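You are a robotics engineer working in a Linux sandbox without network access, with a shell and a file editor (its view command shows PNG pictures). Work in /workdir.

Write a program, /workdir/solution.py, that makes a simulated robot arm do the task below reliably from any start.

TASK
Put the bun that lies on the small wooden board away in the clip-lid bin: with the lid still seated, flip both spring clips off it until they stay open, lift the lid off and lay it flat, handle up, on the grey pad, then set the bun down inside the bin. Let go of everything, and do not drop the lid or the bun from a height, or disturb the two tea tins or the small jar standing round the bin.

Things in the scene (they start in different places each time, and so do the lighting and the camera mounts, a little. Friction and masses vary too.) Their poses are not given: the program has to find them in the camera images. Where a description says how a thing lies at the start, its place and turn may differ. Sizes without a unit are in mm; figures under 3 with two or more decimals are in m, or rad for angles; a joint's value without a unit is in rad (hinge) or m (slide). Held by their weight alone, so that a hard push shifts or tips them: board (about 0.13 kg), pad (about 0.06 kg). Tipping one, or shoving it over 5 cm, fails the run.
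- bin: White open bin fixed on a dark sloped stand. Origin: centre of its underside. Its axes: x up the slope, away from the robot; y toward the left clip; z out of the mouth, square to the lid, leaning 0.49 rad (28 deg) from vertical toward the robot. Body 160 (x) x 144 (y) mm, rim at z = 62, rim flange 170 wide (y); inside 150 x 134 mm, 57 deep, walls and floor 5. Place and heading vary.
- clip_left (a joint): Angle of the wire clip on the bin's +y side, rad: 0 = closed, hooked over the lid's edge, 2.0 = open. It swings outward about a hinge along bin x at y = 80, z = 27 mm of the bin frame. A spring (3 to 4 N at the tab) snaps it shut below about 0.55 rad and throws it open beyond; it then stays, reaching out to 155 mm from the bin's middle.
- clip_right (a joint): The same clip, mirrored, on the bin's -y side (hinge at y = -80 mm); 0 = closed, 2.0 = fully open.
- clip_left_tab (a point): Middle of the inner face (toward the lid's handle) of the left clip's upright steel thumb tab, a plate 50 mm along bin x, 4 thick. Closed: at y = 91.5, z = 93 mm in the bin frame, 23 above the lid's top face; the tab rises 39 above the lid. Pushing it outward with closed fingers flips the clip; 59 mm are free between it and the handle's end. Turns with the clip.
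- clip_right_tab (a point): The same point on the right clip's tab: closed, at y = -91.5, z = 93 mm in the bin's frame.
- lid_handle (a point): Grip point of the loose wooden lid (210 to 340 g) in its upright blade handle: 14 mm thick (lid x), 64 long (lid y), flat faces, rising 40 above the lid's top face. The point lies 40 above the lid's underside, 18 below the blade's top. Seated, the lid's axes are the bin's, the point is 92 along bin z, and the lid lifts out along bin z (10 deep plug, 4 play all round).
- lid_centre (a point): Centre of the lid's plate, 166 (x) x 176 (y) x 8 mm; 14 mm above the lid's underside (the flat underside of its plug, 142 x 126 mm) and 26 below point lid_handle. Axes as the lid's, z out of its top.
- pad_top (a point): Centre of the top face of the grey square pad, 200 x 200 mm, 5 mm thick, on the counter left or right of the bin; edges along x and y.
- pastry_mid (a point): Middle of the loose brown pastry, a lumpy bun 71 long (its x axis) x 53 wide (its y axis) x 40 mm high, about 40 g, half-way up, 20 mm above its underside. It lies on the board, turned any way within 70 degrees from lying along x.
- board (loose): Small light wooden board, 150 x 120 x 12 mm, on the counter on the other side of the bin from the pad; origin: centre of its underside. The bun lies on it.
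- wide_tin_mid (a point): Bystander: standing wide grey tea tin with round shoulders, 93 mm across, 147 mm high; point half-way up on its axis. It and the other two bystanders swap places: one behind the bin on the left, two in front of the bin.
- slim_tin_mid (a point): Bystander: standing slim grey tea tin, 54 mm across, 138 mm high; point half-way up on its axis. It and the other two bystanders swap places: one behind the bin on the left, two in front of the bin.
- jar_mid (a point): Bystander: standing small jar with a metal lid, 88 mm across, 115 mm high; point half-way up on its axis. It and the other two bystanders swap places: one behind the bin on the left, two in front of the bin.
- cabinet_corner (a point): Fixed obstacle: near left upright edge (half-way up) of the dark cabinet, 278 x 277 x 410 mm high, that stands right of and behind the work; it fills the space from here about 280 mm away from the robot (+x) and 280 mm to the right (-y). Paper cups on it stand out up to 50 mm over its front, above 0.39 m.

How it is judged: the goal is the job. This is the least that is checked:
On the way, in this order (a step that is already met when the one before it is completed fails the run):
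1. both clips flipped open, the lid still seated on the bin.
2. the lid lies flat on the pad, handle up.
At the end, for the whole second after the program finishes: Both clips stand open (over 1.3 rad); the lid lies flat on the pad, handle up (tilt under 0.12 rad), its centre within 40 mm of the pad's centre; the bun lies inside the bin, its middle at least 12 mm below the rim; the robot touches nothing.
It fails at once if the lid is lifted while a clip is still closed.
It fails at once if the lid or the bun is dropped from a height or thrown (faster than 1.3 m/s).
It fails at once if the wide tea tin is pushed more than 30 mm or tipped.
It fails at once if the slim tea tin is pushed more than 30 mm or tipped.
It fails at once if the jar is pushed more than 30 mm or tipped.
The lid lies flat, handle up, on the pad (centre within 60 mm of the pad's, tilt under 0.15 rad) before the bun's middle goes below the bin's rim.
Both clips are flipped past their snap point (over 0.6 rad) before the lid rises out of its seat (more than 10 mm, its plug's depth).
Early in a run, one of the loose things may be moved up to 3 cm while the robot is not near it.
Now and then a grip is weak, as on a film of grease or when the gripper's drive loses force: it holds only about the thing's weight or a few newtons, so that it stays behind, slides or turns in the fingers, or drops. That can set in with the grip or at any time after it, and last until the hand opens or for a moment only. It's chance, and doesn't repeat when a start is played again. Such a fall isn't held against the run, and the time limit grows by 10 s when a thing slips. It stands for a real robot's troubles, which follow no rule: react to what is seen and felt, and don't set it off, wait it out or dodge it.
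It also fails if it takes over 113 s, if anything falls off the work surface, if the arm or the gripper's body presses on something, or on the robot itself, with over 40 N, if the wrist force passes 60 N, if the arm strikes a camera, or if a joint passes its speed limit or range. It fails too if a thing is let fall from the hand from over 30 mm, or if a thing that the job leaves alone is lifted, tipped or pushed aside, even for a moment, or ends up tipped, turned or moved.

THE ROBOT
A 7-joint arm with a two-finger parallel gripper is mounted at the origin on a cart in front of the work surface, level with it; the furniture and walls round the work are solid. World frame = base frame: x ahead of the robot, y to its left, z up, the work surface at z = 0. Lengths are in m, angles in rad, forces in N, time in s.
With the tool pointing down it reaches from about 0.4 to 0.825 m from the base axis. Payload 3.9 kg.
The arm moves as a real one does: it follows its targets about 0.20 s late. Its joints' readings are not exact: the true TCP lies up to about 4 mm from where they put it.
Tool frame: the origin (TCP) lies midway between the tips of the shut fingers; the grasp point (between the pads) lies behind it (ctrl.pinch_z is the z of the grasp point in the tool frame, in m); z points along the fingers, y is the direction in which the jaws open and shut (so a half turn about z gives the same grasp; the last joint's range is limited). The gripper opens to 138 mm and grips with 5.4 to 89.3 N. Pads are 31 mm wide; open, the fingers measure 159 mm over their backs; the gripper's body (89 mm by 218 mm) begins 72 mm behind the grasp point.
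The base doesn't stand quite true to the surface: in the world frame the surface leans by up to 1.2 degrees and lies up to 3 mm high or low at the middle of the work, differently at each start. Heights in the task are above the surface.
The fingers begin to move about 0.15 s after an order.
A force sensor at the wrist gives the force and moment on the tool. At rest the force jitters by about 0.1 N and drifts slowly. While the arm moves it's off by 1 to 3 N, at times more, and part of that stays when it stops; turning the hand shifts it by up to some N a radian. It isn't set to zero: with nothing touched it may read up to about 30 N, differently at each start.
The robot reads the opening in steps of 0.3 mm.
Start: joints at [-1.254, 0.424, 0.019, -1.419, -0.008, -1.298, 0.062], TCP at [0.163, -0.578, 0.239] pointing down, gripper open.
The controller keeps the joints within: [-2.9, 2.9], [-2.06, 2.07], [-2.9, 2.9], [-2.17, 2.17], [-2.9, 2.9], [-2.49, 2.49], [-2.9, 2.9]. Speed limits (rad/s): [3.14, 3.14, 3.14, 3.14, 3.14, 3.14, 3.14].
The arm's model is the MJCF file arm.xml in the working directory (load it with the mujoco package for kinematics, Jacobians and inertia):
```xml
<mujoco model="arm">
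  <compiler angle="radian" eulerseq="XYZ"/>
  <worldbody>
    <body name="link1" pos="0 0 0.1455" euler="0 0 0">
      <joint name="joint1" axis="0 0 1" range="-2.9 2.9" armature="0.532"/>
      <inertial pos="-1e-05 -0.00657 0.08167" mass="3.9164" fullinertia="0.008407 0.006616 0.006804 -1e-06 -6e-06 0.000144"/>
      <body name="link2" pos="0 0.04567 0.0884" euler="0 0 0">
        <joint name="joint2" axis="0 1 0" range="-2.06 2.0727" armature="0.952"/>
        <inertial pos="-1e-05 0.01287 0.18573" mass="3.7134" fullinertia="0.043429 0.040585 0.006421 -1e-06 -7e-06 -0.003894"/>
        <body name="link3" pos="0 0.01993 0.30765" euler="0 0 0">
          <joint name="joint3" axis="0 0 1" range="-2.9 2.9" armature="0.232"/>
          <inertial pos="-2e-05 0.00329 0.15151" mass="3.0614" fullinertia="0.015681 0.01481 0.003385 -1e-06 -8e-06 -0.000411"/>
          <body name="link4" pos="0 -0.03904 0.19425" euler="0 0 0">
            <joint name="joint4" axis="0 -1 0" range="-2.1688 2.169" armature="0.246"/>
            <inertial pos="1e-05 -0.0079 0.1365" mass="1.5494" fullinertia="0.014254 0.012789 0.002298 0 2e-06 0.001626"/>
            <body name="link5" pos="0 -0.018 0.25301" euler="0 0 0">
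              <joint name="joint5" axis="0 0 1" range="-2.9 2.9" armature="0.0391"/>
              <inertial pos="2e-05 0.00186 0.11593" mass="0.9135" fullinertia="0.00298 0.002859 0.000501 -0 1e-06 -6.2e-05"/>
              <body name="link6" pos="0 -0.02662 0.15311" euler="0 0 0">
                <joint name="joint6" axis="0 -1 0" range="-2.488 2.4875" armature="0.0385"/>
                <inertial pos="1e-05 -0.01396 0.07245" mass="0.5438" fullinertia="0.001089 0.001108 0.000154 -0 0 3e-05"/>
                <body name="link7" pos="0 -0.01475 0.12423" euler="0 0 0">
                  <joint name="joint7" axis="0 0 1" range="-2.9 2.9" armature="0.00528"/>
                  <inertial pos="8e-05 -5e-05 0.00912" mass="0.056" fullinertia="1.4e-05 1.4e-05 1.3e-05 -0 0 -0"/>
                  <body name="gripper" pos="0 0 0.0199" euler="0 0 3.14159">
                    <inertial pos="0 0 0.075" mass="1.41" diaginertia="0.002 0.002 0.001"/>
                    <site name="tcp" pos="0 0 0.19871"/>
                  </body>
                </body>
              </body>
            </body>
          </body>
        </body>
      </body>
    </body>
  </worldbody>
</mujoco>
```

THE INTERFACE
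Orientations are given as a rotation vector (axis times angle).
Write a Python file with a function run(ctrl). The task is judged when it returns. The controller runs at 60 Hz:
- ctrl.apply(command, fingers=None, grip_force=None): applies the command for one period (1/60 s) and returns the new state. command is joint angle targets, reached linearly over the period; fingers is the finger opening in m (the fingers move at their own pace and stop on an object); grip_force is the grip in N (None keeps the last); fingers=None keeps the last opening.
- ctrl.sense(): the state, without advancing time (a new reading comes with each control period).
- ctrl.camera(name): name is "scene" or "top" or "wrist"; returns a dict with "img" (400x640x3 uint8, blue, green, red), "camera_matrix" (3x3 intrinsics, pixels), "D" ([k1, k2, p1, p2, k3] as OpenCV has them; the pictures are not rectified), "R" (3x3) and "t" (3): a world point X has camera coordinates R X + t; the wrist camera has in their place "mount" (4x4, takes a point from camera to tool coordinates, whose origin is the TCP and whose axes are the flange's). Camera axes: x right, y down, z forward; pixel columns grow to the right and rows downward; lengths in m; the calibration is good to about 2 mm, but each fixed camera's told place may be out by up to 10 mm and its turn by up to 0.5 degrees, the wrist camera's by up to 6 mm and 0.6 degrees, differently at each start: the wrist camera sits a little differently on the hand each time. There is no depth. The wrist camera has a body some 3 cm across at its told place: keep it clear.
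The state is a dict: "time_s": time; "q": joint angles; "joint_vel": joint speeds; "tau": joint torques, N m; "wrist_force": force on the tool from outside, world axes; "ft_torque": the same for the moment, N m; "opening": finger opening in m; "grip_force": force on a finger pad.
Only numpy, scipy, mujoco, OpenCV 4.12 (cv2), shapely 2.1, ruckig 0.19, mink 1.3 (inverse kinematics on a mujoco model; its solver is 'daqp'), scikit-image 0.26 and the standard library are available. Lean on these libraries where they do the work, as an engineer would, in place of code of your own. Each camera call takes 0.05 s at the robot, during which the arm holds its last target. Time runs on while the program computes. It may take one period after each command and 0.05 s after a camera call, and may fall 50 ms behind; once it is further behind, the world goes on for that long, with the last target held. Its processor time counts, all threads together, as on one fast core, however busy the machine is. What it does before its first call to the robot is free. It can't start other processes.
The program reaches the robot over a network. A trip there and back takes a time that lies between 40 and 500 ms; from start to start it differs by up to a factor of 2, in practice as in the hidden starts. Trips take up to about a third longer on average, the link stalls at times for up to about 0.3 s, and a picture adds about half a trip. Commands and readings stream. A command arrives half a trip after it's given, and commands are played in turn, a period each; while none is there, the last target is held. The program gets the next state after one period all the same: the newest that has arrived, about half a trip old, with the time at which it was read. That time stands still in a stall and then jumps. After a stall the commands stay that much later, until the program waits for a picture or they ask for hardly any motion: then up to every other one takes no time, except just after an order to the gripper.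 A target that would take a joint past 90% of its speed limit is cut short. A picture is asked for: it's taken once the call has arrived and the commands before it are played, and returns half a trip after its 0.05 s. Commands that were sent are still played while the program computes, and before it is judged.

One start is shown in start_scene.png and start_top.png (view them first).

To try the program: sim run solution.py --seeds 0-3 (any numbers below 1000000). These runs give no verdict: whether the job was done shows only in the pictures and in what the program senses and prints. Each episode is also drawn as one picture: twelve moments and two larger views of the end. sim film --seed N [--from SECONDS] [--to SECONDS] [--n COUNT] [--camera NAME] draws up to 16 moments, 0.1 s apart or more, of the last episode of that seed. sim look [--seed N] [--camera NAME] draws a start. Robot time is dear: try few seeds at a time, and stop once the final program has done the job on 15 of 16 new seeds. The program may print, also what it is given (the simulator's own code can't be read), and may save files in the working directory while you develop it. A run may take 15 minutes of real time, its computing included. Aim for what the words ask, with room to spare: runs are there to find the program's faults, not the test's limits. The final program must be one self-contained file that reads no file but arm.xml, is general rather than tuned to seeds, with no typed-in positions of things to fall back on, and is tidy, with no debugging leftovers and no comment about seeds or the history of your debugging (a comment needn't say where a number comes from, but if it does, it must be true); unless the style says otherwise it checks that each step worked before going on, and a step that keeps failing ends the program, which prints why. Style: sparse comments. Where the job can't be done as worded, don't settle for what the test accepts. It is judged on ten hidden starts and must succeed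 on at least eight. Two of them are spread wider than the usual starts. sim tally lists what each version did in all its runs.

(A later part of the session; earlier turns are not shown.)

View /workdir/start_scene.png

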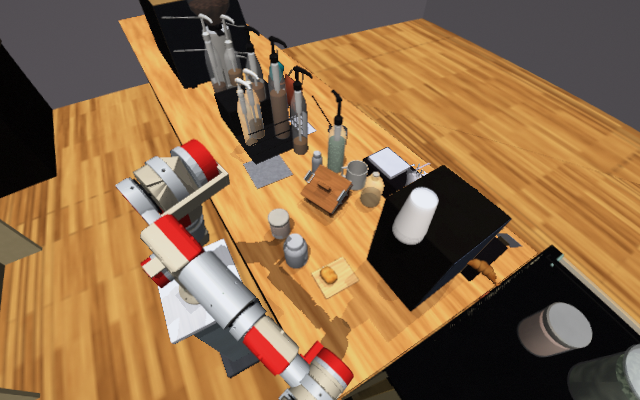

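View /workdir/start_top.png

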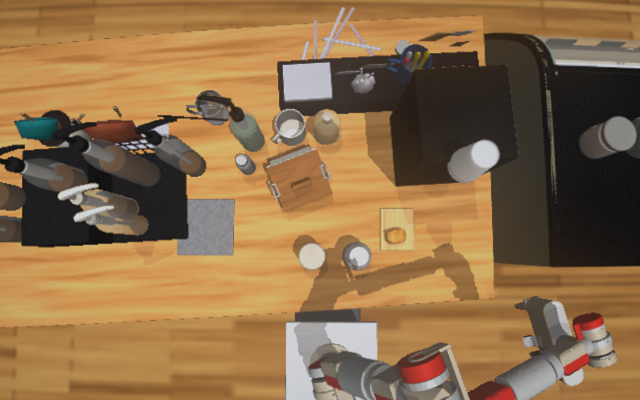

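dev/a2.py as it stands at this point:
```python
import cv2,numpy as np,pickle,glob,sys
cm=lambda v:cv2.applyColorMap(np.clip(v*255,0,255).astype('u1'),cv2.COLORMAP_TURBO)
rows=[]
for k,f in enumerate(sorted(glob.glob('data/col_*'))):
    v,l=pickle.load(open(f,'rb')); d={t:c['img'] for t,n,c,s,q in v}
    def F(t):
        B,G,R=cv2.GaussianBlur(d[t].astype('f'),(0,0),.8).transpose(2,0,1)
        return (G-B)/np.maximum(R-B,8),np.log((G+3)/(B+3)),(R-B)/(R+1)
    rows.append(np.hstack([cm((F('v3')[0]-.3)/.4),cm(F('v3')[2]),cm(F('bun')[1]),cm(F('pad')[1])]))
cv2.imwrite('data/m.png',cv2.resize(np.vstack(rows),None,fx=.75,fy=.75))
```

```bash
cd /workdir; cat > solution.py <<'E'
"""Flip the bin's clips, lay its lid on the pad and set the bun down inside."""
import os
from functools import cached_property
from itertools import product

import cv2
import mink
import mujoco
import numpy as np
from numpy.linalg import inv, norm
from scipy import ndimage
from scipy.optimize import least_squares
from scipy.spatial.transform import Rotation
from skimage.feature import peak_local_max

cv2.setNumThreads(1)

RATE = 60
ATTEMPTS = 4

# Plates as (x, y, z, edge radius); a plate's frame is at its centre.
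LID = (0.166, 0.176, 0.008, 0.0025)
PAD = (0.200, 0.200, 0.005, 0.001)
BOARD = (0.150, 0.120, 0.012, 0.0025)
SLOPE = 0.49
LID_SEAT = 0.066
LID_UNDERSIDE = 0.014
SEATED_HEIGHT = 0.113
HANDLE_THICKNESS = 0.014
HANDLE_GRIP = 0.026
BIN_INSIDE = (0.150, 0.134)
BIN_FLOOR = 0.005
BUN = (0.071, 0.053, 0.040)
TIN_HEIGHT = 0.147

OPEN = 0.138
FINGER = 0.0105
LID_FORCE, BUN_FORCE = 25.0, 12.0
HOVER = 0.20
ROOM = 0.025
FAST, MEDIUM, SLOW, CREEP = 0.40, 0.16, 0.06, 0.007
JOINT_SPEED = np.array([1.1, 0.9, 1.1, 1.1, 1.4, 1.4, 1.8])

# Part of the counter that is searched in the top picture.
AREA_X, AREA_Y, CELL = (0.26, 0.96), (-0.55, 0.70), 0.004


class Failed(Exception):
    """A step cannot be done."""


class Retry(Exception):
    """An attempt went wrong and may be repeated."""


# ---------------------------------------------------------------- geometry

def pose(p=(0, 0, 0), r=(0, 0, 0)):
    T = np.eye(4)
    T[:3, :3] = cv2.Rodrigues(np.array(r, float))[0]
    T[:3, 3] = p
    return T


def shift(x=0.0, y=0.0, z=0.0):
    T = np.eye(4)
    T[:3, 3] = x, y, z
    return T


def turn(axis, angle):
    return pose(r=np.eye(3)["xyz".index(axis)] * angle)


DOWN = turn("x", np.pi)


def nudge(T, x):
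    return T @ pose(x[:3], x[3:6])


def apply(T, points):
    return np.asarray(points) @ T[:3, :3].T + T[:3, 3]


def heading(T):
    return np.arctan2(T[1, 0], T[0, 0])


def tilt(T):
    return np.arccos(np.clip(T[2, 2], -1, 1))


def wrap(angle, period=2 * np.pi):
    return (angle + period / 2) % period - period / 2


def raised(T, height):
    return shift(z=max(height - T[2, 3], 0.0)) @ T


def between(A, B, step=0.02):
    """Poses along the straight move from A (left out) to B."""
    r = Rotation.from_matrix(A[:3, :3].T @ B[:3, :3]).as_rotvec()
    d = B[:3, 3] - A[:3, 3]
    n = int(max(norm(d), 0.2 * norm(r)) / step) + 1
    return [shift(*(d * s)) @ A @ pose(r=r * s) for s in np.arange(1, n + 1) / n]


def lattice(xs, ys, zs):
    return np.array(list(product(xs, ys, zs)), float)


def box_distance(points, centre, half):
    d = np.abs(points - centre) - half
    return norm(np.maximum(d, 0), axis=-1) + np.minimum(d.max(-1), 0)


_ring = [(np.cos(a), np.sin(a)) for a in np.arange(8) * np.pi / 4]
HAND = np.vstack([
    lattice([-0.0445, 0, 0.0445], np.linspace(-0.109, 0.109, 9), [-0.0835, -0.14]),
    lattice([0.088], [-0.012, 0.028], [-0.16, -0.2]),
    [(0.06 * c, 0.06 * s, z) for c, s in _ring for z in (-0.25, -0.36)]])
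LID_HULL = np.vstack([
    lattice([-0.083, 0.083], np.linspace(-0.088, 0.088, 7), [-0.004]),
    lattice(np.linspace(-0.055, 0.055, 5), [-0.088, 0.088], [-0.004]),
    lattice([-0.07, 0, 0.07], [-0.06, 0, 0.06], [-LID_UNDERSIDE])])
BUN_HULL = lattice([-0.033, 0.033], [-0.024, 0.024], [-0.02])


def finger_hull(opening):
    back = opening / 2 + FINGER
    return lattice([-0.0155, 0.0155], [-back, back], [0, -0.04])


# ---------------------------------------------------------------- vision

def ramp(x, width):
    return np.clip(0.5 + x / width, 0, 1).astype(np.float32)


def sample(image, px):
    px = np.asarray(px, np.float32)
    return cv2.remap(image, px[..., 0], px[..., 1], cv2.INTER_LINEAR)


def grid(xs, ys, z=0.0):
    x, y = np.meshgrid(xs, ys, indexing="ij")
    return np.stack([x, y, np.full_like(x, z)], -1)


def square(half, n):
    return grid(np.linspace(-half, half, n), np.linspace(-half, half, n))


def box_mean(image, size_x, size_y):
    return cv2.blur(image, (round(size_y / CELL), round(size_x / CELL)))


class View:
    """A picture, the pose of its camera, and colour measures that shadows hardly change."""

    def __init__(self, shot, at, counter=None, last_row=396):
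        self.K, self.D = np.array(shot["camera_matrix"], float), np.array(shot["D"], float)
        self.at, self.last_row = at, last_row
        self.img = cv2.GaussianBlur(shot["img"].astype(np.float32), (0, 0), 0.7)
        b, g, r = cv2.split(self.img)
        self.hue = (g - b) / np.maximum(r - b, 8)
        self.warmth = np.log((g + 3) / (b + 3))
        self.light = g
        if counter is None:
            wood = ((r - b > 0.4 * r) & (g > 60))[::4, ::4]
            counter = {k: np.median(getattr(self, k)[::4, ::4][wood]) for k in ("hue", "warmth", "light")}
        self.counter = counter

    def pixels(self, points, at=None):
        c = apply(inv(self.at if at is None else at), points)
        px = cv2.projectPoints(c.reshape(-1, 3), np.zeros(3), np.zeros(3), self.K, self.D)[0]
        return px.reshape(*c.shape[:-1], 2)

    def shows(self, px):
        return (px > 3).all(-1) & (px < (636, self.last_row)).all(-1)

    def on_level(self, point, z):
        """Where the line of sight through a point meets the height z."""
        eye = self.at[:3, 3]
        return eye + (point - eye) * (z - eye[2]) / (point[2] - eye[2])

    @cached_property
    def lit(self):
        return ramp(self.light / self.counter["light"] - 0.33, 0.1)

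    @cached_property
    def warm(self):
        return self.warmth / self.counter["warmth"]

    @cached_property
    def grey(self):
        return ramp(0.45 - self.warm, 0.3) * self.lit

    @cached_property
    def pale(self):
        return ramp(0.8 - self.warm, 0.25) * ramp(self.warm - 0.3, 0.15) * self.lit

    @cached_property
    def golden(self):
        return self.warm * self.lit * ramp(self.hue - self.counter["hue"] + 0.14, 0.04)

    def lid_like(self, T=None):
        """Likeness to the lid's wood, whose hue is read off at the pose T if one is given."""
        low, high = self.counter["hue"] - 0.17, self.counter["hue"] - 0.09
        if T is not None:
            low, high = np.percentile(sample(self.hue, self.pixels(apply(T, square(0.05, 15)))), (30, 70))
            high = min(high, self.counter["hue"] - 0.05)
        like = ramp(high + 0.035 - self.hue, 0.07) * ramp(self.hue - low + 0.07, 0.04)
        return cv2.morphologyEx(like * ramp(self.warm - 0.6, 0.2), cv2.MORPH_OPEN, np.ones((7, 7)))


def edge(a, b, inward, n):
    """Samples of an edge, each with one neighbour along the edge and one inside the thing."""
    points = np.linspace(a, b, n)
    return np.stack([points, points + 0.01 * np.subtract(b, a), points + 0.001 * np.array(inward)], 1)


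def plate_outline(plate, eye):
    """Silhouette of a plate with rounded edges, seen from a point in its own frame."""
    *size, radius = plate
    edges = []
    for axis, side in product((0, 1), (-1, 1)):
        out, along, up = np.eye(3)[axis] * side, np.eye(3)[1 - axis], np.eye(3)[2]
        level = -1 if eye @ out > size[axis] / 2 else 1
        mid = out * (size[axis] / 2 - radius) + up * level * (size[2] / 2 - radius)
        normal = np.cross(along, eye - mid)
        mid = mid + radius * normal / norm(normal) * np.sign(normal @ out)
        half = along * size[1 - axis] * 0.45
        edges.append(edge(mid - half, mid + half, -out, 22))
    return np.concatenate(edges)


def finger_outline(opening):
    """Outline of the dark finger pads as the wrist camera sees them, in the tool frame."""
    w, length, edges = 0.01415, 0.0489, []
    for side, recess in ((-1, 0.0), (1, 0.0005)):
        face, back = side * (opening / 2 + recess), side * (opening / 2 + 0.0027)
        edges += [edge((w, back, 0.003 - length), (w, back, -0.003), (-1, 0, 0), 12),
                  edge((w - 0.002, back, -length), (0.003, back, -length), (0, 0, 1), 10),
                  edge((w - 0.003, face, 0), (0.003 - w, face, 0), (0, 0, -1), 12),
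                  edge((-w, face, -0.002), (-w, face, -0.014), (1, 0, 0), 8)]
    return np.concatenate(edges)


def find_edges(view, likeness, px, reach):
    """Search across each projected edge sample for the place where the likeness ends."""
    p, along = px[:, 0], px[:, 1] - px[:, 0]
    along = along / norm(along, axis=1, keepdims=True)
    normal = along[:, ::-1] * (1, -1)
    normal *= -np.sign(((px[:, 2] - p) * normal).sum(1))[:, None]
    s = np.arange(-reach - 4, reach + 4.1, 0.5)
    lines = [p[:, None] + s[:, None] * normal[:, None] + k * along[:, None] for k in (-1.5, 0, 1.5)]
    profile = sum(sample(likeness, line) for line in lines) / 3
    drop = cv2.filter2D(profile, -1, np.r_[np.ones(6), 0, -np.ones(6)][None] / 6) * (abs(s) <= reach)
    best = (drop * (1 - 0.3 * (s / reach) ** 2)).argmax(1)
    colour = sum(sample(view.img, line) for line in lines)
    weight = (np.gradient(colour, axis=1) ** 2).sum(-1) ** 2 * (abs(s - s[best, None]) <= 1.6) + 1e-9
    hit = p + normal * (weight @ s / weight.sum(1))[:, None]
    return hit, normal, (drop[np.arange(len(p)), best] > 0.25) & view.shows(hit)


def align(outlines, spread, reaches, start=0.0):
    """Fit a correction x to (view, likeness, x -> pixels) outlines; also the share that matches."""
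    spread = np.array(spread)
    x = start / spread

    def misses(x):
        return np.concatenate([((project(x * spread)[ok, 0] - hit[ok]) * normal[ok]).sum(1)
                               for (_, _, project), (hit, normal, ok) in zip(outlines, found)])

    def robust(x):
        r, scale = misses(x), max(reach / 5, 0.5)
        return np.r_[np.sign(r) * scale * np.sqrt(np.log1p((r / scale) ** 2)), x]

    for reach in reaches:
        found = [find_edges(view, like, project(x * spread), reach) for view, like, project in outlines]
        x = least_squares(robust, x, method="lm", max_nfev=50, ftol=1e-3, xtol=1e-3).x
    shown = sum(view.shows(project(x * spread)[:, 0]).sum() for view, _, project in outlines)
    return x * spread, (abs(misses(x)) < 1.0).sum() / max(shown, 35)


def fit_plate(plate, sights, T, spread, reach=30):
    """Pose of a plate near T from (view, likeness) pairs, and the share of its outline that matches."""
    def outline(view, like, near):
        points = plate_outline(plate, (inv(near) @ view.at)[:3, 3])
        return view, like, lambda x: view.pixels(apply(nudge(T, x), points))

    x, _ = align([outline(*s, T) for s in sights], spread, (reach, reach / 2))
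    x, match = align([outline(*s, nudge(T, x)) for s in sights], spread, (8, 4, 3), x)
    return nudge(T, x), match


def fit_mount(shot, opening):
    """The wrist camera's true pose on the hand, from where it sees the finger pads."""
    view = View(shot, np.array(shot["mount"]), counter={})
    points = finger_outline(opening)
    outline = view, -2 * np.log(view.light + 60), lambda x: view.pixels(points, nudge(view.at, x))
    fits = []
    for start in [np.zeros(3), *lattice(*[(-0.004, 0.004)] * 3)]:
        fits.append(align([outline], [0.0035] * 3 + [0.006] * 3, (12, 6, 3), np.r_[start, 0, 0, 0]))
        if fits[-1][1] > 0.93:
            break
    x, match = max(fits, key=lambda f: f[1])
    return nudge(view.at, x), match


def spot_bun(view, guess, reach=0.1):
    """Pose of the bun on the level of the guess, or None."""
    points = guess + square(reach, 101)
    px, cell = view.pixels(points), reach / 50
    golden = sample(view.golden, px) * view.shows(px)
    smooth = ndimage.gaussian_filter(golden, 0.009 / cell)
    peak = np.unravel_index(smooth.argmax(), smooth.shape)
    if smooth[peak] < 1.15:
        return None
    mask = ndimage.gaussian_filter(golden, 0.001 / cell) > 1 + 0.35 * (smooth[peak] - 1)
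    mask = ndimage.binary_opening(ndimage.binary_fill_holes(mask), iterations=round(0.007 / cell))
    labels, _ = ndimage.label(mask)
    if not labels[peak]:
        return None
    m = cv2.moments(cv2.convexHull((1000 * points[labels == labels[peak], :2]).astype(np.float32)))
    if not 0.4 < m["m00"] / (1e6 * BUN[0] * BUN[1]) < 1.4:
        return None
    angle = 0.5 * np.arctan2(2 * m["mu11"], m["mu20"] - m["mu02"])
    return pose((m["m10"] / m["m00"] / 1000, m["m01"] / m["m00"] / 1000, guess[2]), (0, 0, angle))


class Plan:
    """The top picture laid out on level planes over the counter."""
    xs, ys = np.arange(*AREA_X, CELL), np.arange(*AREA_Y, CELL)
    points = grid(xs, ys)

    def __init__(self, view):
        self.view = view

    def level(self, image, z):
        coarse = self.view.pixels(self.points[::5, ::5] + (0, 0, z))
        rows, cols = np.indices(self.points.shape[:2]) / 5
        return sample(image, sample(coarse.astype(np.float32), np.stack([cols, rows], -1)))

    def peak(self, score, z):
        i = np.unravel_index(score.argmax(), score.shape)
        return self.points[i] + (0, 0, z), score[i]

    def lid(self, z):
        labels, _ = ndimage.label(ndimage.binary_opening(self.level(self.view.lid_like(), z) > 0.5, iterations=5))
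        share = np.bincount(labels.ravel())[1:] * CELL ** 2 / (LID[0] * LID[1])
        if not ((share > 0.3) & (share < 1.6)).any():
            raise Failed("the lid is not to be seen")
        found = labels == 1 + (share * (share < 1.6)).argmax()
        centre, _, angle = cv2.minAreaRect(self.points[found, :2].astype(np.float32))
        return pose((*centre, z), (0, 0, wrap(np.radians(angle), np.pi / 2)))

    def pad(self):
        grey = self.level(self.view.grey, 0.0)
        centre, score = self.peak(2 * box_mean(grey, 0.196, 0.196) - box_mean(grey, 0.236, 0.236), PAD[2] / 2)
        if score < 0.7:
            raise Failed("the pad is not to be seen")
        return shift(*centre)

    def bun(self, z):
        golden = self.level(self.view.golden, z)
        core, round_it = box_mean(golden, 0.036, 0.036), box_mean(golden, 0.116, 0.116)
        centre, score = self.peak(np.minimum(core - 1, core - round_it), z)
        if score < 0.1:
            raise Failed("the bun is not to be seen")
        return centre

    def standing(self):
        """Cells where something that is not wood hides the counter both low down and higher up."""
        other = np.maximum(ramp(0.5 - self.view.warm, 0.2), 1 - self.view.lit)
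        return np.minimum(self.level(other, 0.0), self.level(other, 0.09)) > 0.5


class Obstacles:
    """The bin, the tins round it (as cylinders) and a map of the taller things further out."""

    def __init__(self, plan, bin_pose, pad):
        self.bin = bin_pose
        standing = self._standing(plan, pad)
        self.tins = [t for t in self._discs(standing) if t[0] < bin_pose[0, 3] + 0.14
                     and abs(t[1] - bin_pose[1, 3]) < 0.4]
        for *centre, radius in self.tins:
            standing &= norm(Plan.points[..., :2] - centre, axis=-1) > radius + 0.015
        tall = ndimage.binary_opening(standing, iterations=3)
        self.tall = CELL * (ndimage.distance_transform_edt(~tall) - ndimage.distance_transform_edt(tall))

    def _standing(self, plan, pad):
        on_pad = (abs(apply(inv(pad), Plan.points)[..., :2]) < PAD[0] / 2 + 0.006).all(-1)
        on_pad &= plan.level(plan.view.lit, 0.0) > 0.5
        local = apply(inv(self.bin), Plan.points + (0, 0, 0.07))
        on_bin = (abs(local[..., :2]) < (0.1, 0.1)).all(-1)
        return ndimage.binary_fill_holes(plan.standing() & ~on_pad & ~on_bin)

    @staticmethod
    def _discs(standing):
        depth = ndimage.distance_transform_edt(standing) * CELL
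        labels, _ = ndimage.label(depth > 0.014)
        discs = []
        for i in map(tuple, peak_local_max(depth, min_distance=12, threshold_abs=0.019, exclude_border=False)):
            if depth[labels == labels[i]].max() < 0.06:
                core = (depth > depth[i] - CELL) & (norm(Plan.points - Plan.points[i], axis=-1) < 0.02)
                discs.append(np.r_[Plan.points[core, :2].mean(0), 0.027 if depth[i] < 0.034 else 0.0465])
        return discs

    def update(self, plan, pad):
        """Follow the tins that show in a newer picture."""
        for disc in self._discs(self._standing(plan, pad)):
            for tin in self.tins:
                if norm(disc[:2] - tin[:2]) < 0.04 and disc[2] == tin[2]:
                    tin[:] = disc

    def clearance(self, poses, held):
        """Least gap over the tool poses, for the hand and for the points it holds out."""
        poses, n = np.array(poses), len(HAND)
        p = np.vstack([HAND, held]) @ poses[:, :3, :3].transpose(0, 2, 1) + poses[:, None, :3, 3]
        cells = (p[..., :2] - (AREA_X[0], AREA_Y[0])) / CELL
        gap = ndimage.map_coordinates(self.tall, cells.transpose(2, 0, 1), order=1, cval=1.0)
        # Cups and pump heads overhang what they stand on.
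        gaps = [(gap - 0.05 * (p[..., 2] > 0.37)).min(), p[:, :n, 2].min() - 0.01]
        for *centre, radius in self.tins:
            side, over = norm(p[..., :2] - centre, axis=-1) - radius, p[..., 2] - TIN_HEIGHT
            gaps.append(np.where((side > 0) & (over > 0), np.hypot(side, over), np.maximum(side, over)).min())
        body = apply(inv(self.bin), p[:, :n])
        gaps.append(box_distance(body, (0, 0, 0), (0.085, 0.088, 0.07)).min() + 0.01)
        return min(gaps)


# ---------------------------------------------------------------- arm

class Arm:
    def __init__(self, ctrl):
        folder = os.path.dirname(os.path.abspath(globals().get("__file__", "")))
        xml = "arm.xml" if os.path.exists("arm.xml") else os.path.join(folder, "arm.xml")
        model = mujoco.MjModel.from_xml_path(xml)
        self.config = mink.Configuration(model)
        self.reach = mink.FrameTask("tcp", "site", 1.0, 0.4, lm_damping=0.01)
        self.elbow_up = mink.PostureTask(model, [0, 0, 0.3, 0, 0, 0, 0])
        self.elbow_up.set_target(np.zeros(7))
        self.limits = [mink.ConfigurationLimit(model, min_distance_from_limits=0.03)]
        self.ctrl = ctrl
        self.state = ctrl.sense()
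        self.q = np.array(self.state["q"])

    def fk(self, q):
        self.config.update(np.array(q))
        return self.config.get_transform_frame_to_world("tcp", "site").as_matrix()

    @property
    def tool(self):
        return self.fk(self.q)

    @property
    def force(self):
        return np.array(self.state["wrist_force"])

    def ik(self, T, q=None):
        if q is None:
            azimuth = np.arctan2(T[1, 3], T[0, 3])
            q = [azimuth, 0.3, 0, -1.7, 0, -1.1, np.clip(wrap(azimuth - heading(T)), -2.8, 2.8)]
        self.config.update(np.array(q, float))
        self.reach.set_target(mink.SE3.from_matrix(T))
        for _ in range(15):
            dq = mink.solve_ik(self.config, [self.reach, self.elbow_up], 1.0, "daqp", 1e-6, limits=self.limits)
            self.config.integrate_inplace(dq * min(1.0, 0.4 / (abs(dq).max() + 1e-9)), 1.0)
            if norm(self.reach.compute_error(self.config)) < 3e-4:
                return self.config.q.copy()
        return None

    def reaches(self, poses):
        q = None
        return all((q := self.ik(T, q)) is not None for T in poses)

    def step(self, q, **gripper):
        self.q = q
        self.state = self.ctrl.apply(q, **gripper)

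    def play(self, path, times, watch=None, blend=0.06):
        """Follow a timed joint path with its corners rounded; True if the watch stopped it."""
        t = np.arange(-3 * blend, times[-1] + 3 * blend, 1 / RATE)
        targets = np.stack([np.interp(t, times, joint) for joint in np.transpose(path)], 1)
        for q in [*ndimage.gaussian_filter1d(targets, blend * RATE, axis=0, mode="nearest"), path[-1]]:
            self.step(q)
            if watch and watch():
                return True
        return False

    def settle(self, watch=None):
        for _ in range(2 * RATE):
            self.step(self.q)
            if watch and watch():
                return True
            if abs(self.state["q"] - self.q).max() < 0.004 and abs(np.array(self.state["joint_vel"])).max() < 0.012:
                break
        return False

    def line(self, legs, watch=None):
        """Straight moves through (pose, speed) legs."""
        path, times, at = [self.q], [0.0], self.tool
        for goal, speed in legs:
            for T in between(at, goal):
                q = self.ik(T, path[-1])
                if q is None:
                    raise Retry("a pose is out of reach")
                times.append(times[-1] + max(norm(T[:3, 3] - at[:3, 3]) / speed,
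                                             (abs(q - path[-1]) / JOINT_SPEED).max(), 1e-3))
                path.append(q)
                at = T
        return self.play(path, times, watch)

    def swing(self, path, watch=None):
        steps = [max((abs(b - a) / JOINT_SPEED).max(), norm(self.fk(b)[:3, 3] - self.fk(a)[:3, 3]) / FAST, 1e-3)
                 for a, b in zip(path, path[1:])]
        return self.play(path, np.r_[0, np.cumsum(steps)], watch, blend=0.11)

    def halt(self):
        """Draw the target back to where the arm was last seen."""
        self.play([self.q, np.array(self.state["q"])], [0, 0.05], blend=0.02)

    def feels(self, limit, direction=None):
        """A watch for a change of the wrist force, along a direction if one is given."""
        rest, recent = self.force, []

        def watch():
            recent.append(self.force - rest)
            change = np.mean(recent[-4:], 0)
            return len(recent) > 3 and (norm(change) if direction is None else change @ direction) > limit
        return watch

    def fingers(self, opening, force=None, wait=False):
        self.step(self.q, fingers=opening, grip_force=force)
        if not wait:
            return None
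        since, readings = self.state["time_s"], []
        for _ in range(3 * RATE):
            self.step(self.q)
            now = self.state["time_s"]
            readings.append((now, self.state["opening"]))
            lately = [o for t, o in readings if t > now - 0.2]
            if abs(lately[-1] - opening) < 0.002 or (now > since + 0.9 and np.ptp(lately) < 0.0005):
                break
        return self.state["opening"]


# ---------------------------------------------------------------- the job

class Job:
    def __init__(self, ctrl):
        self.ctrl, self.arm = ctrl, Arm(ctrl)
        self.pinch = shift(z=-ctrl.pinch_z)
        self.wrist_counter = None
        self.top_offset = np.eye(4)
        self.obstacles = None

    # -- looking

    def top(self):
        shot = self.ctrl.camera("top")
        seen_from = np.eye(4)
        seen_from[:3, :3], seen_from[:3, 3] = shot["R"], shot["t"]
        return Plan(View(shot, self.top_offset @ inv(seen_from)))

    def wrist(self):
        self.arm.settle()
        shot = self.ctrl.camera("wrist")
        state = self.arm.state = self.ctrl.sense()
        if self.mount_match < 0.93 and state["opening"] > OPEN - 0.005:
            self.mount, self.mount_match = max((self.mount, self.mount_match), fit_mount(shot, state["opening"]),
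                                               key=lambda f: f[1])
        view = View(shot, self.arm.fk(state["q"]) @ self.mount, self.wrist_counter)
        self.wrist_counter = view.counter
        # The gripper's body hides the bottom of the picture.
        view.last_row = view.pixels([0.0445, 0, -0.127], self.mount)[1] - 12
        return view

    def look_down(self, point, height=HOVER):
        spots = [(0.1 * abs(dx) + 0.1 * abs(dy), [shift(point[0] + dx, point[1] + dy, height) @ DOWN], None)
                 for dx, dy in product((0, -0.03, -0.06), (0, -0.05, 0.05))]
        self.arm.fingers(OPEN)
        self.travel(self.choose(spots, finger_hull(OPEN))[0][0])
        return self.wrist()

    def look_at_bin(self):
        centre = shift(*apply(self.bin, (0, 0, LID_SEAT))) @ turn("z", heading(self.bin))
        spots = [(0.01 * (0.3 - lean) + 0.05 * (height - 0.12),
                  [centre @ turn("y", -lean) @ shift(z=height) @ DOWN], None)
                 for lean, height in product((0.3, 0.15, 0.0), (0.12, 0.17))]
        self.arm.fingers(OPEN)
        self.travel(self.choose(spots, finger_hull(OPEN))[0][0])
        return self.wrist()

    # -- moving

    def choose(self, options, held):
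        """Of (penalty, tool poses, note[, held points]) options, the roomiest within reach."""
        scored = []
        for penalty, poses, note, *own in sorted(options, key=lambda o: o[0]):
            if any(score >= ROOM - penalty for score, *_ in scored):
                break
            gap = self.obstacles.clearance(poses, own[0] if own else held)
            score = min(gap, ROOM) - penalty
            if all(score > s for s, *_ in scored) and self.arm.reaches(poses):
                scored.append((score, gap, poses, note))
        if not scored:
            raise Failed("the next pose is out of reach")
        _, gap, poses, note = scored[-1]
        if gap < -0.025:
            raise Failed("there is no room for the hand")
        return poses, note

    def travel(self, goal, held=finger_hull(OPEN), watch=None):
        """Swing to a pose above the work, drawn in or raised on the way if need be."""
        start, end = self.arm.q, self.arm.ik(goal)
        if end is None:
            raise Retry("a pose is out of reach")
        middle, routes = self.arm.fk((start + end) / 2), []
        inward = -middle[:2, 3] / norm(middle[:2, 3])
        for pull, rise in ((0, 0), (0, 0.04), (0.05, 0.02), (0.1, 0.04), (0.14, 0.1)):
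            via = self.arm.ik(shift(*(pull * inward), rise) @ middle, (start + end) / 2)
            if via is None:
                continue
            path = [start, *np.linspace(start, via, 7)[1:], *np.linspace(via, end, 7)[1:]]
            poses = [self.arm.fk(q) for q in path]
            routes.append((self.obstacles.clearance(poses, held) - 0.01 * (pull + rise), path))
            if routes[-1][0] > min(ROOM, self.obstacles.clearance([poses[0], poses[-1]], held) - 0.003):
                break
        return self.arm.swing(max(routes, key=lambda r: r[0])[1], watch)

    def approach(self, T, hover=HOVER):
        """Poses that lead down from the hover height and along the fingers to T."""
        near = T @ shift(z=-0.04)
        return [raised(near, hover), raised(near, (near[2, 3] + hover) / 2), near, T]

    def twist(self, T):
        """Penalty for the turn of the hand that it takes to get to T."""
        return 0.001 * abs(wrap(np.arctan2(T[1, 3], T[0, 3]) - heading(T)) - self.arm.q[6])

    def descend(self, T):
        watch = self.arm.feels(12.0)
        near = T @ shift(z=-0.04)
        if self.arm.line([(near, MEDIUM), (T @ shift(z=-0.012), 0.1), (T, 0.04)], watch) or self.arm.settle(watch):
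            self.arm.halt()
            raise Retry("the hand met something on its way down")

    def withdraw(self):
        near = self.arm.tool @ shift(z=-0.04)
        self.arm.line([(near, 0.12), (raised(near, HOVER), 0.25)])

    def touch_down(self, T, up, limit):
        """Lower what is held, which should land at the tool pose T, until it is felt to rest."""
        watch = self.arm.feels(2 * limit, up)
        if self.arm.line([(shift(*(0.004 * up)) @ T, 0.035)], watch) or self.arm.settle(watch):
            self.arm.halt()
            self.arm.line([(shift(*(0.004 * up)) @ self.arm.tool, SLOW)])
            self.arm.settle()
        watch = self.arm.feels(limit, up)
        if self.arm.line([(shift(*(-0.008 * up)) @ T, CREEP)], watch) or self.arm.settle(watch):
            self.arm.halt()

    # -- first look

    def survey(self):
        plan = self.top()
        self.mount, self.mount_match = fit_mount(self.ctrl.camera("wrist"), self.ctrl.sense()["opening"])
        rough = plan.lid(SEATED_HEIGHT) @ turn("y", -SLOPE)
        self.bin, self.pad = rough @ shift(z=-LID_SEAT), plan.pad()
        self.obstacles = Obstacles(plan, self.bin, self.pad)
        for _ in range(ATTEMPTS):
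            view = self.look_at_bin()
            self.lid, match = fit_plate(LID, [(view, view.lid_like(rough))], rough, (0.02, 0.02, 0.01, 0.008, 0.008, 0.1))
            if match > 0.6 and self.mount_match > 0.7:
                break
            if match > 0.3:
                rough = shift(*self.lid[:3, 3]) @ turn("z", heading(self.lid)) @ turn("y", -SLOPE)
            self.bin = rough @ shift(x=0.01, z=-LID_SEAT)
        else:
            raise Failed("the wrist camera cannot make out the lid or the fingers")
        self.bin = self.lid @ shift(z=-LID_SEAT)

        # The lid, now well known, shows how far the top camera is out.
        seen = plan.lid(self.lid[2, 3])
        self.top_offset = shift(*(self.lid[:2, 3] - seen[:2, 3]))
        plan.view.at = self.top_offset @ plan.view.at
        self.pad = plan.pad()
        self.obstacles = Obstacles(plan, self.bin, self.pad)

    # -- clips

    def clip_stroke(self, side, slant, lean, spin):
        """Tool poses that bring the shut fingers down inside a tab and push it past its snap point."""
        hand = turn("y", slant) @ turn("x", side * lean) @ turn("z", spin) @ DOWN
        tips = apply(hand, finger_hull(0.0)[::2])
        front, dip = (side * tips[:, 1]).max(), -tips[:, 2].min()
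        stops = [(0.056, 0.128), (0.058, 0.081), (0.122 - front, 0.081), (0.143 - front, 0.074), (0.115 - front, 0.128)]
        return [self.bin @ shift(0, side * y, z + dip) @ hand for y, z in stops]

    def shut_clips(self, view):
        """Sides on which the clip's hook still lies over the lid or its tab stands upright."""
        def steel(side, ys, zs):
            px = view.pixels(apply(self.bin, lattice(np.linspace(-0.015, 0.015, 7), side * ys, zs)))
            return sample(view.grey, px.reshape(7, -1, 2)).max(1).mean()
        return [side for side in (1, -1) if steel(side, np.linspace(0.072, 0.084, 7), [0.073]) > 0.4]

    def open_clips(self):
        shut = [1, -1]
        for _ in range(ATTEMPTS):
            options = []
            for slant, lean, spin in product((0.15, 0.3, 0.49), (0.1, 0.25), (0, np.pi / 2, -np.pi / 2)):
                poses = [T for side in shut for T in self.clip_stroke(side, slant, lean, spin)]
                options.append((0.01 * (slant + lean) + 0.003 * abs(spin), poses, None))
            poses, _ = self.choose(options, finger_hull(0.0))
            self.arm.fingers(0.0, 40.0)
            self.travel(raised(poses[0], HOVER))
            self.arm.fingers(0.0, wait=True)
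            for above, inside, pushed, over, clear in np.reshape(poses, (-1, 5, 4, 4)):
                self.arm.line([(above, MEDIUM)])
                watch = self.arm.feels(18.0)
                if (self.arm.line([(inside, 0.09)], watch) or self.arm.line([(pushed, SLOW), (over, SLOW)], watch)
                        or self.arm.line([(clear, MEDIUM)], watch)):
                    print("a clip stroke met too much resistance")
                    self.arm.halt()
                    self.arm.line([(clear, SLOW)])
            self.arm.line([(raised(self.arm.tool, HOVER), MEDIUM)])
            shut = self.shut_clips(self.look_at_bin())
            if not shut:
                return
            print("a clip is still shut")
        raise Failed("a clip will not stay open")

    # -- lid

    def locate_pad(self):
        for _ in range(ATTEMPTS):
            view = self.look_down(self.pad[:3, 3])
            pad, match = fit_plate(PAD, [(view, view.grey)], self.pad, (0.03, 0.03, 0.01, 0.01, 0.01, 0.05), reach=45)
            if match > 0.3:
                self.pad = pad
            if match > 0.55:
                self.obstacles.update(self.top(), self.pad)
                return
        raise Failed("the wrist camera cannot make out the pad")

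    def lid_grasp(self, sideways, pitch, roll, spin):
        """Tool pose in the lid's frame."""
        return (shift(0, sideways, HANDLE_GRIP) @ turn("y", pitch) @ turn("x", roll) @ turn("z", spin)
                @ DOWN @ self.pinch)

    def lid_in_hand(self, expected):
        """Pose of the lid in the tool frame, or None if it is no longer held."""
        view = self.wrist()
        if self.arm.state["opening"] < HANDLE_THICKNESS / 2:
            return None
        tool = view.at @ inv(self.mount)
        guess = tool @ expected
        lid, match = fit_plate(LID, [(view, view.lid_like(guess @ shift()))], guess,
                               (0.002, 0.004, 0.01, 0.08, 0.02, 0.02), reach=36)
        return inv(tool) @ lid if match > 0.4 else expected

    def pick_lid(self):
        """Lift the lid clear of where it lies; returns its pose in the tool frame."""
        options = []
        for how in product((0, -0.012, 0.012), (0, 0.08, 0.16), (0, -0.15, 0.15, -0.3, 0.3), (np.pi / 2, -np.pi / 2)):
            T = self.lid @ self.lid_grasp(*how)
            options.append((0.2 * abs(how[0]) + 0.09 * how[1] + 0.02 * abs(how[2]) + self.twist(T), self.approach(T), how))
        poses, how = self.choose(options, finger_hull(0.04))
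        self.arm.fingers(OPEN)
        self.travel(poses[0])
        view = self.wrist()
        lid, match = fit_plate(LID, [(view, view.lid_like(self.lid))], self.lid, (0.004, 0.004, 0.003, 0.008, 0.008, 0.02), reach=14)
        if match < 0.45:
            raise Retry("the lid is not where it was")
        self.lid = lid

        grasp = self.lid @ self.lid_grasp(*how)
        self.arm.fingers(0.04, LID_FORCE)
        self.descend(grasp)
        if abs(self.arm.fingers(0.0, wait=True) - HANDLE_THICKNESS) > 0.005:
            raise Retry("the fingers missed the handle")
        expected = inv(self.lid_grasp(how[0], 0, *how[2:]))
        watch = self.arm.feels(20.0)
        if self.arm.line([(shift(*(0.022 * self.lid[:3, 2])) @ grasp, 0.05)], watch):
            self.arm.halt()
            self.arm.line([(grasp, SLOW)])
            raise Retry("the lid is caught")
        held = self.lid_in_hand(expected)
        if held is None:
            raise Retry("the lid stayed behind")
        slid = inv(expected) @ held
        if norm(slid[:3, 3]) > 0.008 or tilt(slid) > 0.15:
            sunk = np.clip(-slid[2, 3], 0, 0.022)
            self.arm.line([(shift(*(sunk * self.lid[:3, 2])) @ grasp, 0.04)])
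            self.arm.settle()
            raise Retry("the lid slid in the fingers")
        return held

    def place_lid(self, held):
        hull = apply(held, LID_HULL)
        height = TIN_HEIGHT + 0.03 + LID_UNDERSIDE
        options = []
        for dx, dy, yaw in product((0, -0.012, 0.012), (0, -0.012, 0.012, -0.024, 0.024), np.arange(4) * np.pi / 2):
            rest = self.pad @ shift(dx, dy, PAD[2] / 2 + LID_UNDERSIDE) @ turn("z", yaw)
            poses = [raised(rest, z) @ inv(held) for z in (height, 0.1, 0.0)]
            options.append((0.5 * np.hypot(dx, dy) + 2 * self.twist(poses[0]), poses, rest))
        poses, rest = self.choose(options, hull)

        def lost():
            return self.arm.state["opening"] < HANDLE_THICKNESS / 2

        lifted = self.arm.tool @ held
        level = shift(*self.lid[:2, 3], height) @ turn("z", heading(lifted))
        rise = [(shift(z=0.02) @ lifted @ inv(held), MEDIUM), (level @ inv(held), MEDIUM)]
        if (self.arm.line(rise, lost) or self.travel(poses[0], hull, lost)
                or self.arm.line([(shift(z=0.028) @ poses[-1], 0.2)], lost)):
            raise Retry("the lid slipped out of the hand")
        held = self.lid_in_hand(held)
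        if held is not None:
            self.touch_down(rest @ inv(held), self.pad[:3, 2], 1.8)
        self.lid = rest

    def let_go(self, opening):
        self.arm.fingers(opening, wait=True)
        self.withdraw()

    def locate_lid(self):
        """Find the lid again, wherever it has come to lie."""
        loose = (0.02, 0.02, 0.02, 0.15, 0.15, 0.2)
        view = self.look_down(self.lid[:3, 3], max(HOVER, self.lid[2, 3] + 0.14))
        lid, match = fit_plate(LID, [(view, view.lid_like(self.lid))], self.lid, loose)
        if match > 0.7:
            return lid

        side = 1 if self.pad[1, 3] < self.bin[1, 3] else -1
        self.travel(turn("z", side * 0.95) @ shift(0.42, 0, 0.3) @ DOWN)
        self.arm.settle()
        plan = self.top()
        self.obstacles.update(plan, self.pad)
        rough = plan.lid(0.05)
        views = [self.look_down(rough[:3, 3] + (0, dy, 0), 0.26) for dy in (0.05 * side, -0.05 * side)]
        sights = [(view, view.lid_like(rough)) for view in views]
        fits = []
        for z, yaw in product((0.02, 0.07, 0.12), (0, np.pi / 2)):
            guess = shift(*plan.view.on_level(rough[:3, 3], z)) @ turn("z", heading(rough) + yaw)
            fits.append(fit_plate(LID, sights, guess, (0.03, 0.03, 0.04, 0.4, 0.4, 0.2), reach=45))
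        lid, match = max(fits, key=lambda f: f[1])
        if match < 0.45:
            raise Failed("the lid has fallen and its pose cannot be made out")
        return lid @ turn("z", np.pi) if abs(heading(lid)) > np.pi / 2 else lid

    def move_lid(self):
        self.locate_pad()
        for _ in range(ATTEMPTS):
            try:
                self.place_lid(self.pick_lid())
            except Retry as trouble:
                print(trouble)
            self.let_go(0.04)
            self.lid = self.locate_lid()
            on_pad = inv(self.pad) @ self.lid
            if norm(on_pad[:2, 3]) < 0.034 and on_pad[2, 3] < 0.025 and tilt(on_pad) < 0.08:
                return
            print("the lid is not lying on the pad yet")
        raise Failed("the lid could not be laid on the pad")

    # -- bun

    def locate_bun(self, rough):
        """Pose of the bun: its height from the board under it, or else from a second view."""
        view = self.look_down(rough)
        bun = spot_bun(view, rough)
        if bun is None:
            raise Retry("the bun is not where the top camera put it")
        around = bun[:3, 3] + grid(*[np.arange(-0.14, 0.141, CELL)] * 2, -BUN[2] / 2)
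        pale = sample(view.pale, view.pixels(around))
        cover = box_mean(pale, *BOARD[:2]) - 0.5 * box_mean(pale, BOARD[0] + 0.03, BOARD[1] + 0.03)
        centre = around[np.unravel_index(cover.argmax(), cover.shape)]
        board, match = fit_plate(BOARD, [(view, view.pale)], shift(*centre[:2], BOARD[2] / 2),
                                 (0.02, 0.02, 0.01, 0.01, 0.01, 0.1), reach=16)
        if match > 0.6 and (abs(apply(inv(board), bun[:3, 3])[:2]) < np.divide(BOARD[:2], 2)).all():
            bun[:3, 3] = view.on_level(bun[:3, 3], board[2, 3] + (BOARD[2] + BUN[2]) / 2)
            return bun

        other = self.look_down(bun[:3, 3] - (0, 0.09 * np.sign(rough[1]), 0))
        again = spot_bun(other, bun[:3, 3])
        if again is None:
            raise Retry("the bun is hidden")
        levels = np.arange(0.005, 0.18, 0.001)
        apart = [norm(view.on_level(bun[:3, 3], z) - other.on_level(again[:3, 3], z)) for z in levels]
        bun[:3, 3] = view.on_level(bun[:3, 3], levels[np.argmin(apart)])
        return bun

    def bun_rests(self, grasp, opening):
        """Options for setting the bun down near the low wall of the bin, held by a grasp."""
        options = []
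        for yaw, slant, y in product(np.arange(8) * np.pi / 4, (0, 0.15, 0.3), (0, -0.012, 0.012)):
            lie = turn("y", slant) @ turn("z", yaw)
            under = apply(lie, BUN_HULL)
            both = np.vstack([under, apply(lie @ grasp, finger_hull(opening))])
            x = -BIN_INSIDE[0] / 2 + 0.011 - both[:, 0].min()
            if abs(both[:, 1] + y).max() < BIN_INSIDE[1] / 2 - 0.008:
                T = self.bin @ shift(x, y, BIN_FLOOR + (BUN[2] / 2 - under[:, 2].min()) / 2) @ lie @ grasp
                near = shift(*(0.075 * self.bin[:3, 2])) @ T
                penalty = 0.02 * slant + 0.2 * abs(y) + 0.002 * abs(np.sin(2 * yaw)) + 2 * self.twist(T)
                options.append((penalty, [raised(near, HOVER + 0.01), near, T], None))
        return options

    def carry_bun(self, bun):
        options = []
        for spin, roll, pitch in product(np.arange(4) * np.pi / 2, (0, -0.2, 0.2, -0.4, 0.4), (0, -0.15, 0.15)):
            grasp = shift(z=0.002) @ turn("z", spin) @ turn("x", pitch) @ turn("y", roll) @ DOWN @ self.pinch
            lengthwise = abs(np.sin(spin)) > 0.5
            opening = BUN[0 if lengthwise else 1] + 0.03
            penalty = 0.012 * lengthwise + 0.02 * abs(roll) + 0.05 * abs(pitch) + self.twist(bun @ grasp)
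            options.append((penalty, self.approach(bun @ grasp), (grasp, opening), finger_hull(opening)))
        poses, (grasp, opening) = self.choose(options, None)
        self.arm.fingers(opening, BUN_FORCE)
        self.travel(poses[0])
        self.descend(poses[-1])
        width = self.arm.fingers(0.0, wait=True)
        if width < 0.03:
            self.let_go(opening)
            raise Retry("the fingers missed the bun")

        def lost():
            return self.arm.state["opening"] < width - 0.012

        hull = np.vstack([apply(inv(grasp), BUN_HULL), finger_hull(width)])
        slipped = self.arm.line([(shift(z=0.03) @ poses[-1], 0.08), (raised(poses[-1], HOVER + 0.01), 0.25)], lost)
        if not slipped:
            (hover, near, rest), _ = self.choose(self.bun_rests(grasp, width + 0.014), hull)
            up = self.bin[:3, 2]
            slipped = (self.travel(hover, hull, lost)
                       or self.arm.line([(near, MEDIUM), (shift(*(0.025 * up)) @ rest, 0.1)], lost))
        if slipped:
            self.let_go(width + 0.014)
            raise Retry("the bun slipped out of the hand")
        self.touch_down(rest, up, 1.2)
        self.arm.fingers(width + 0.014, wait=True)
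        self.arm.line([(near, 0.1), (hover, MEDIUM)])

    def bun_is_inside(self):
        view = self.look_at_bin()
        middle = BIN_FLOOR + BUN[2] / 2
        bun = spot_bun(view, apply(self.bin, (-0.02, 0, middle)))
        if bun is None:
            return False
        eye, seen = apply(inv(self.bin), [view.at[:3, 3], bun[:3, 3]])
        spot = eye + (seen - eye) * (middle - eye[2]) / (seen[2] - eye[2])
        return (abs(spot[:2]) < np.divide(BIN_INSIDE, 2) - 0.012).all()

    def move_bun(self):
        for attempt in range(ATTEMPTS):
            if attempt:
                self.travel(turn("z", np.sign(self.pad[1, 3]) * 0.95) @ shift(0.42, 0, 0.3) @ DOWN)
                self.arm.settle()
            plan = self.top()
            self.obstacles.update(plan, self.pad)
            try:
                self.carry_bun(self.locate_bun(plan.bun(BOARD[2] + BUN[2] / 2)))
            except Retry as trouble:
                print(trouble)
                self.let_go(max(self.arm.state["opening"], 0.07))
            if self.bun_is_inside():
                return
            print("the bun is not in the bin yet")
        raise Failed("the bun could not be put in the bin")


def run(ctrl):
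    job = Job(ctrl)
    try:
        job.survey()
        job.open_clips()
        job.move_lid()
        job.move_bun()
    except (Failed, Retry) as why:
        print(f"Stopped: {why}.")
    else:
        print("Done: the clips are open, the lid is on the pad and the bun is in the bin.")
E
cat > dev/t1.py <<'E'
import sys,pickle,glob,time; sys.path.insert(0,'.')
from solution import *
np.set_printoptions(precision=3,suppress=True,linewidth=170)
class C:
    def sense(s): return {'q':np.zeros(7)}
arm=Arm(C()); ims=[]
for k,f in enumerate(sorted(glob.glob('data/col_*'))):
    v,l=pickle.load(open(f,'rb')); d={t:(c,s) for t,n,c,s,q in v}
    c=v[0][2]; S=np.eye(4);S[:3,:3]=c['R'];S[:3,3]=c['t']; t0=time.time()
    plan=Plan(View(c,inv(S))); rough=plan.lid(SEATED_HEIGHT)@turn('y',-SLOPE); pad=plan.pad(); bun=plan.bun(.03); ob=Obstacles(plan,rough@shift(z=-LID_SEAT),pad)
    print('top',rough[:3,3],pad[:3,3],bun,ob.tins,time.time()-t0)
    for t in ('v0','v3','start'):
        t0=time.time(); m,q=fit_mount(d[t][0],d[t][1]['opening']); print(t,(inv(c2:=np.array(d[t][0]['mount']))@m)[:3,3]*1e3,q,time.time()-t0)
    cnt=None
    for t in ('v3','v0','v1','v2','v4'):
        c,s=d[t]; V=View(c,arm.fk(s['q'])@m,cnt); cnt=V.counter;V.last_row=V.pixels([0.0445, 0, -0.127],m)[1]-12;t0=time.time()
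        T,q=fit_plate(LID,[(V,V.lid_like(rough))],rough,(0.02, 0.02, 0.01, 0.008, 0.008, 0.1)); print('  ',t,T[:3,3]*1e3,round(heading(T),3),round(tilt(T),3),round(q,2),round(time.time()-t0,3),V.last_row)
    c,s=d['pad']; V=View(c,arm.fk(s['q'])@m,cnt); T,q=fit_plate(PAD,[(V,V.grey)],pad,(0.03, 0.03, 0.01, 0.01, 0.01, 0.05),45); print('pad',T[:3,3]*1e3,q)
    c,s=d['bun']; V=View(c,arm.fk(s['q'])@m,cnt); b=spot_bun(V,bun); print('bun',b[:3,3],heading(b))
    im=plan.level(plan.view.img,0).astype('u1'); im[ob.tall<0]//=2; im[ob.tall<0,2]=200; im=cv2.resize(im,None,fx=3,fy=3)
    for x,y,r in ob.tins: cv2.circle(im,(int((y-AREA_Y[0])/CELL*3+1),int((x-AREA_X[0])/CELL*3+1)),int(r/CELL*3),(0,255,0))
    ims.append(im[::-1,::-1])
cv2.imwrite('data/m.png',np.vstack([np.hstack(ims[:2]),np.hstack(ims[2:])]))
E
python dev/t1.py
```

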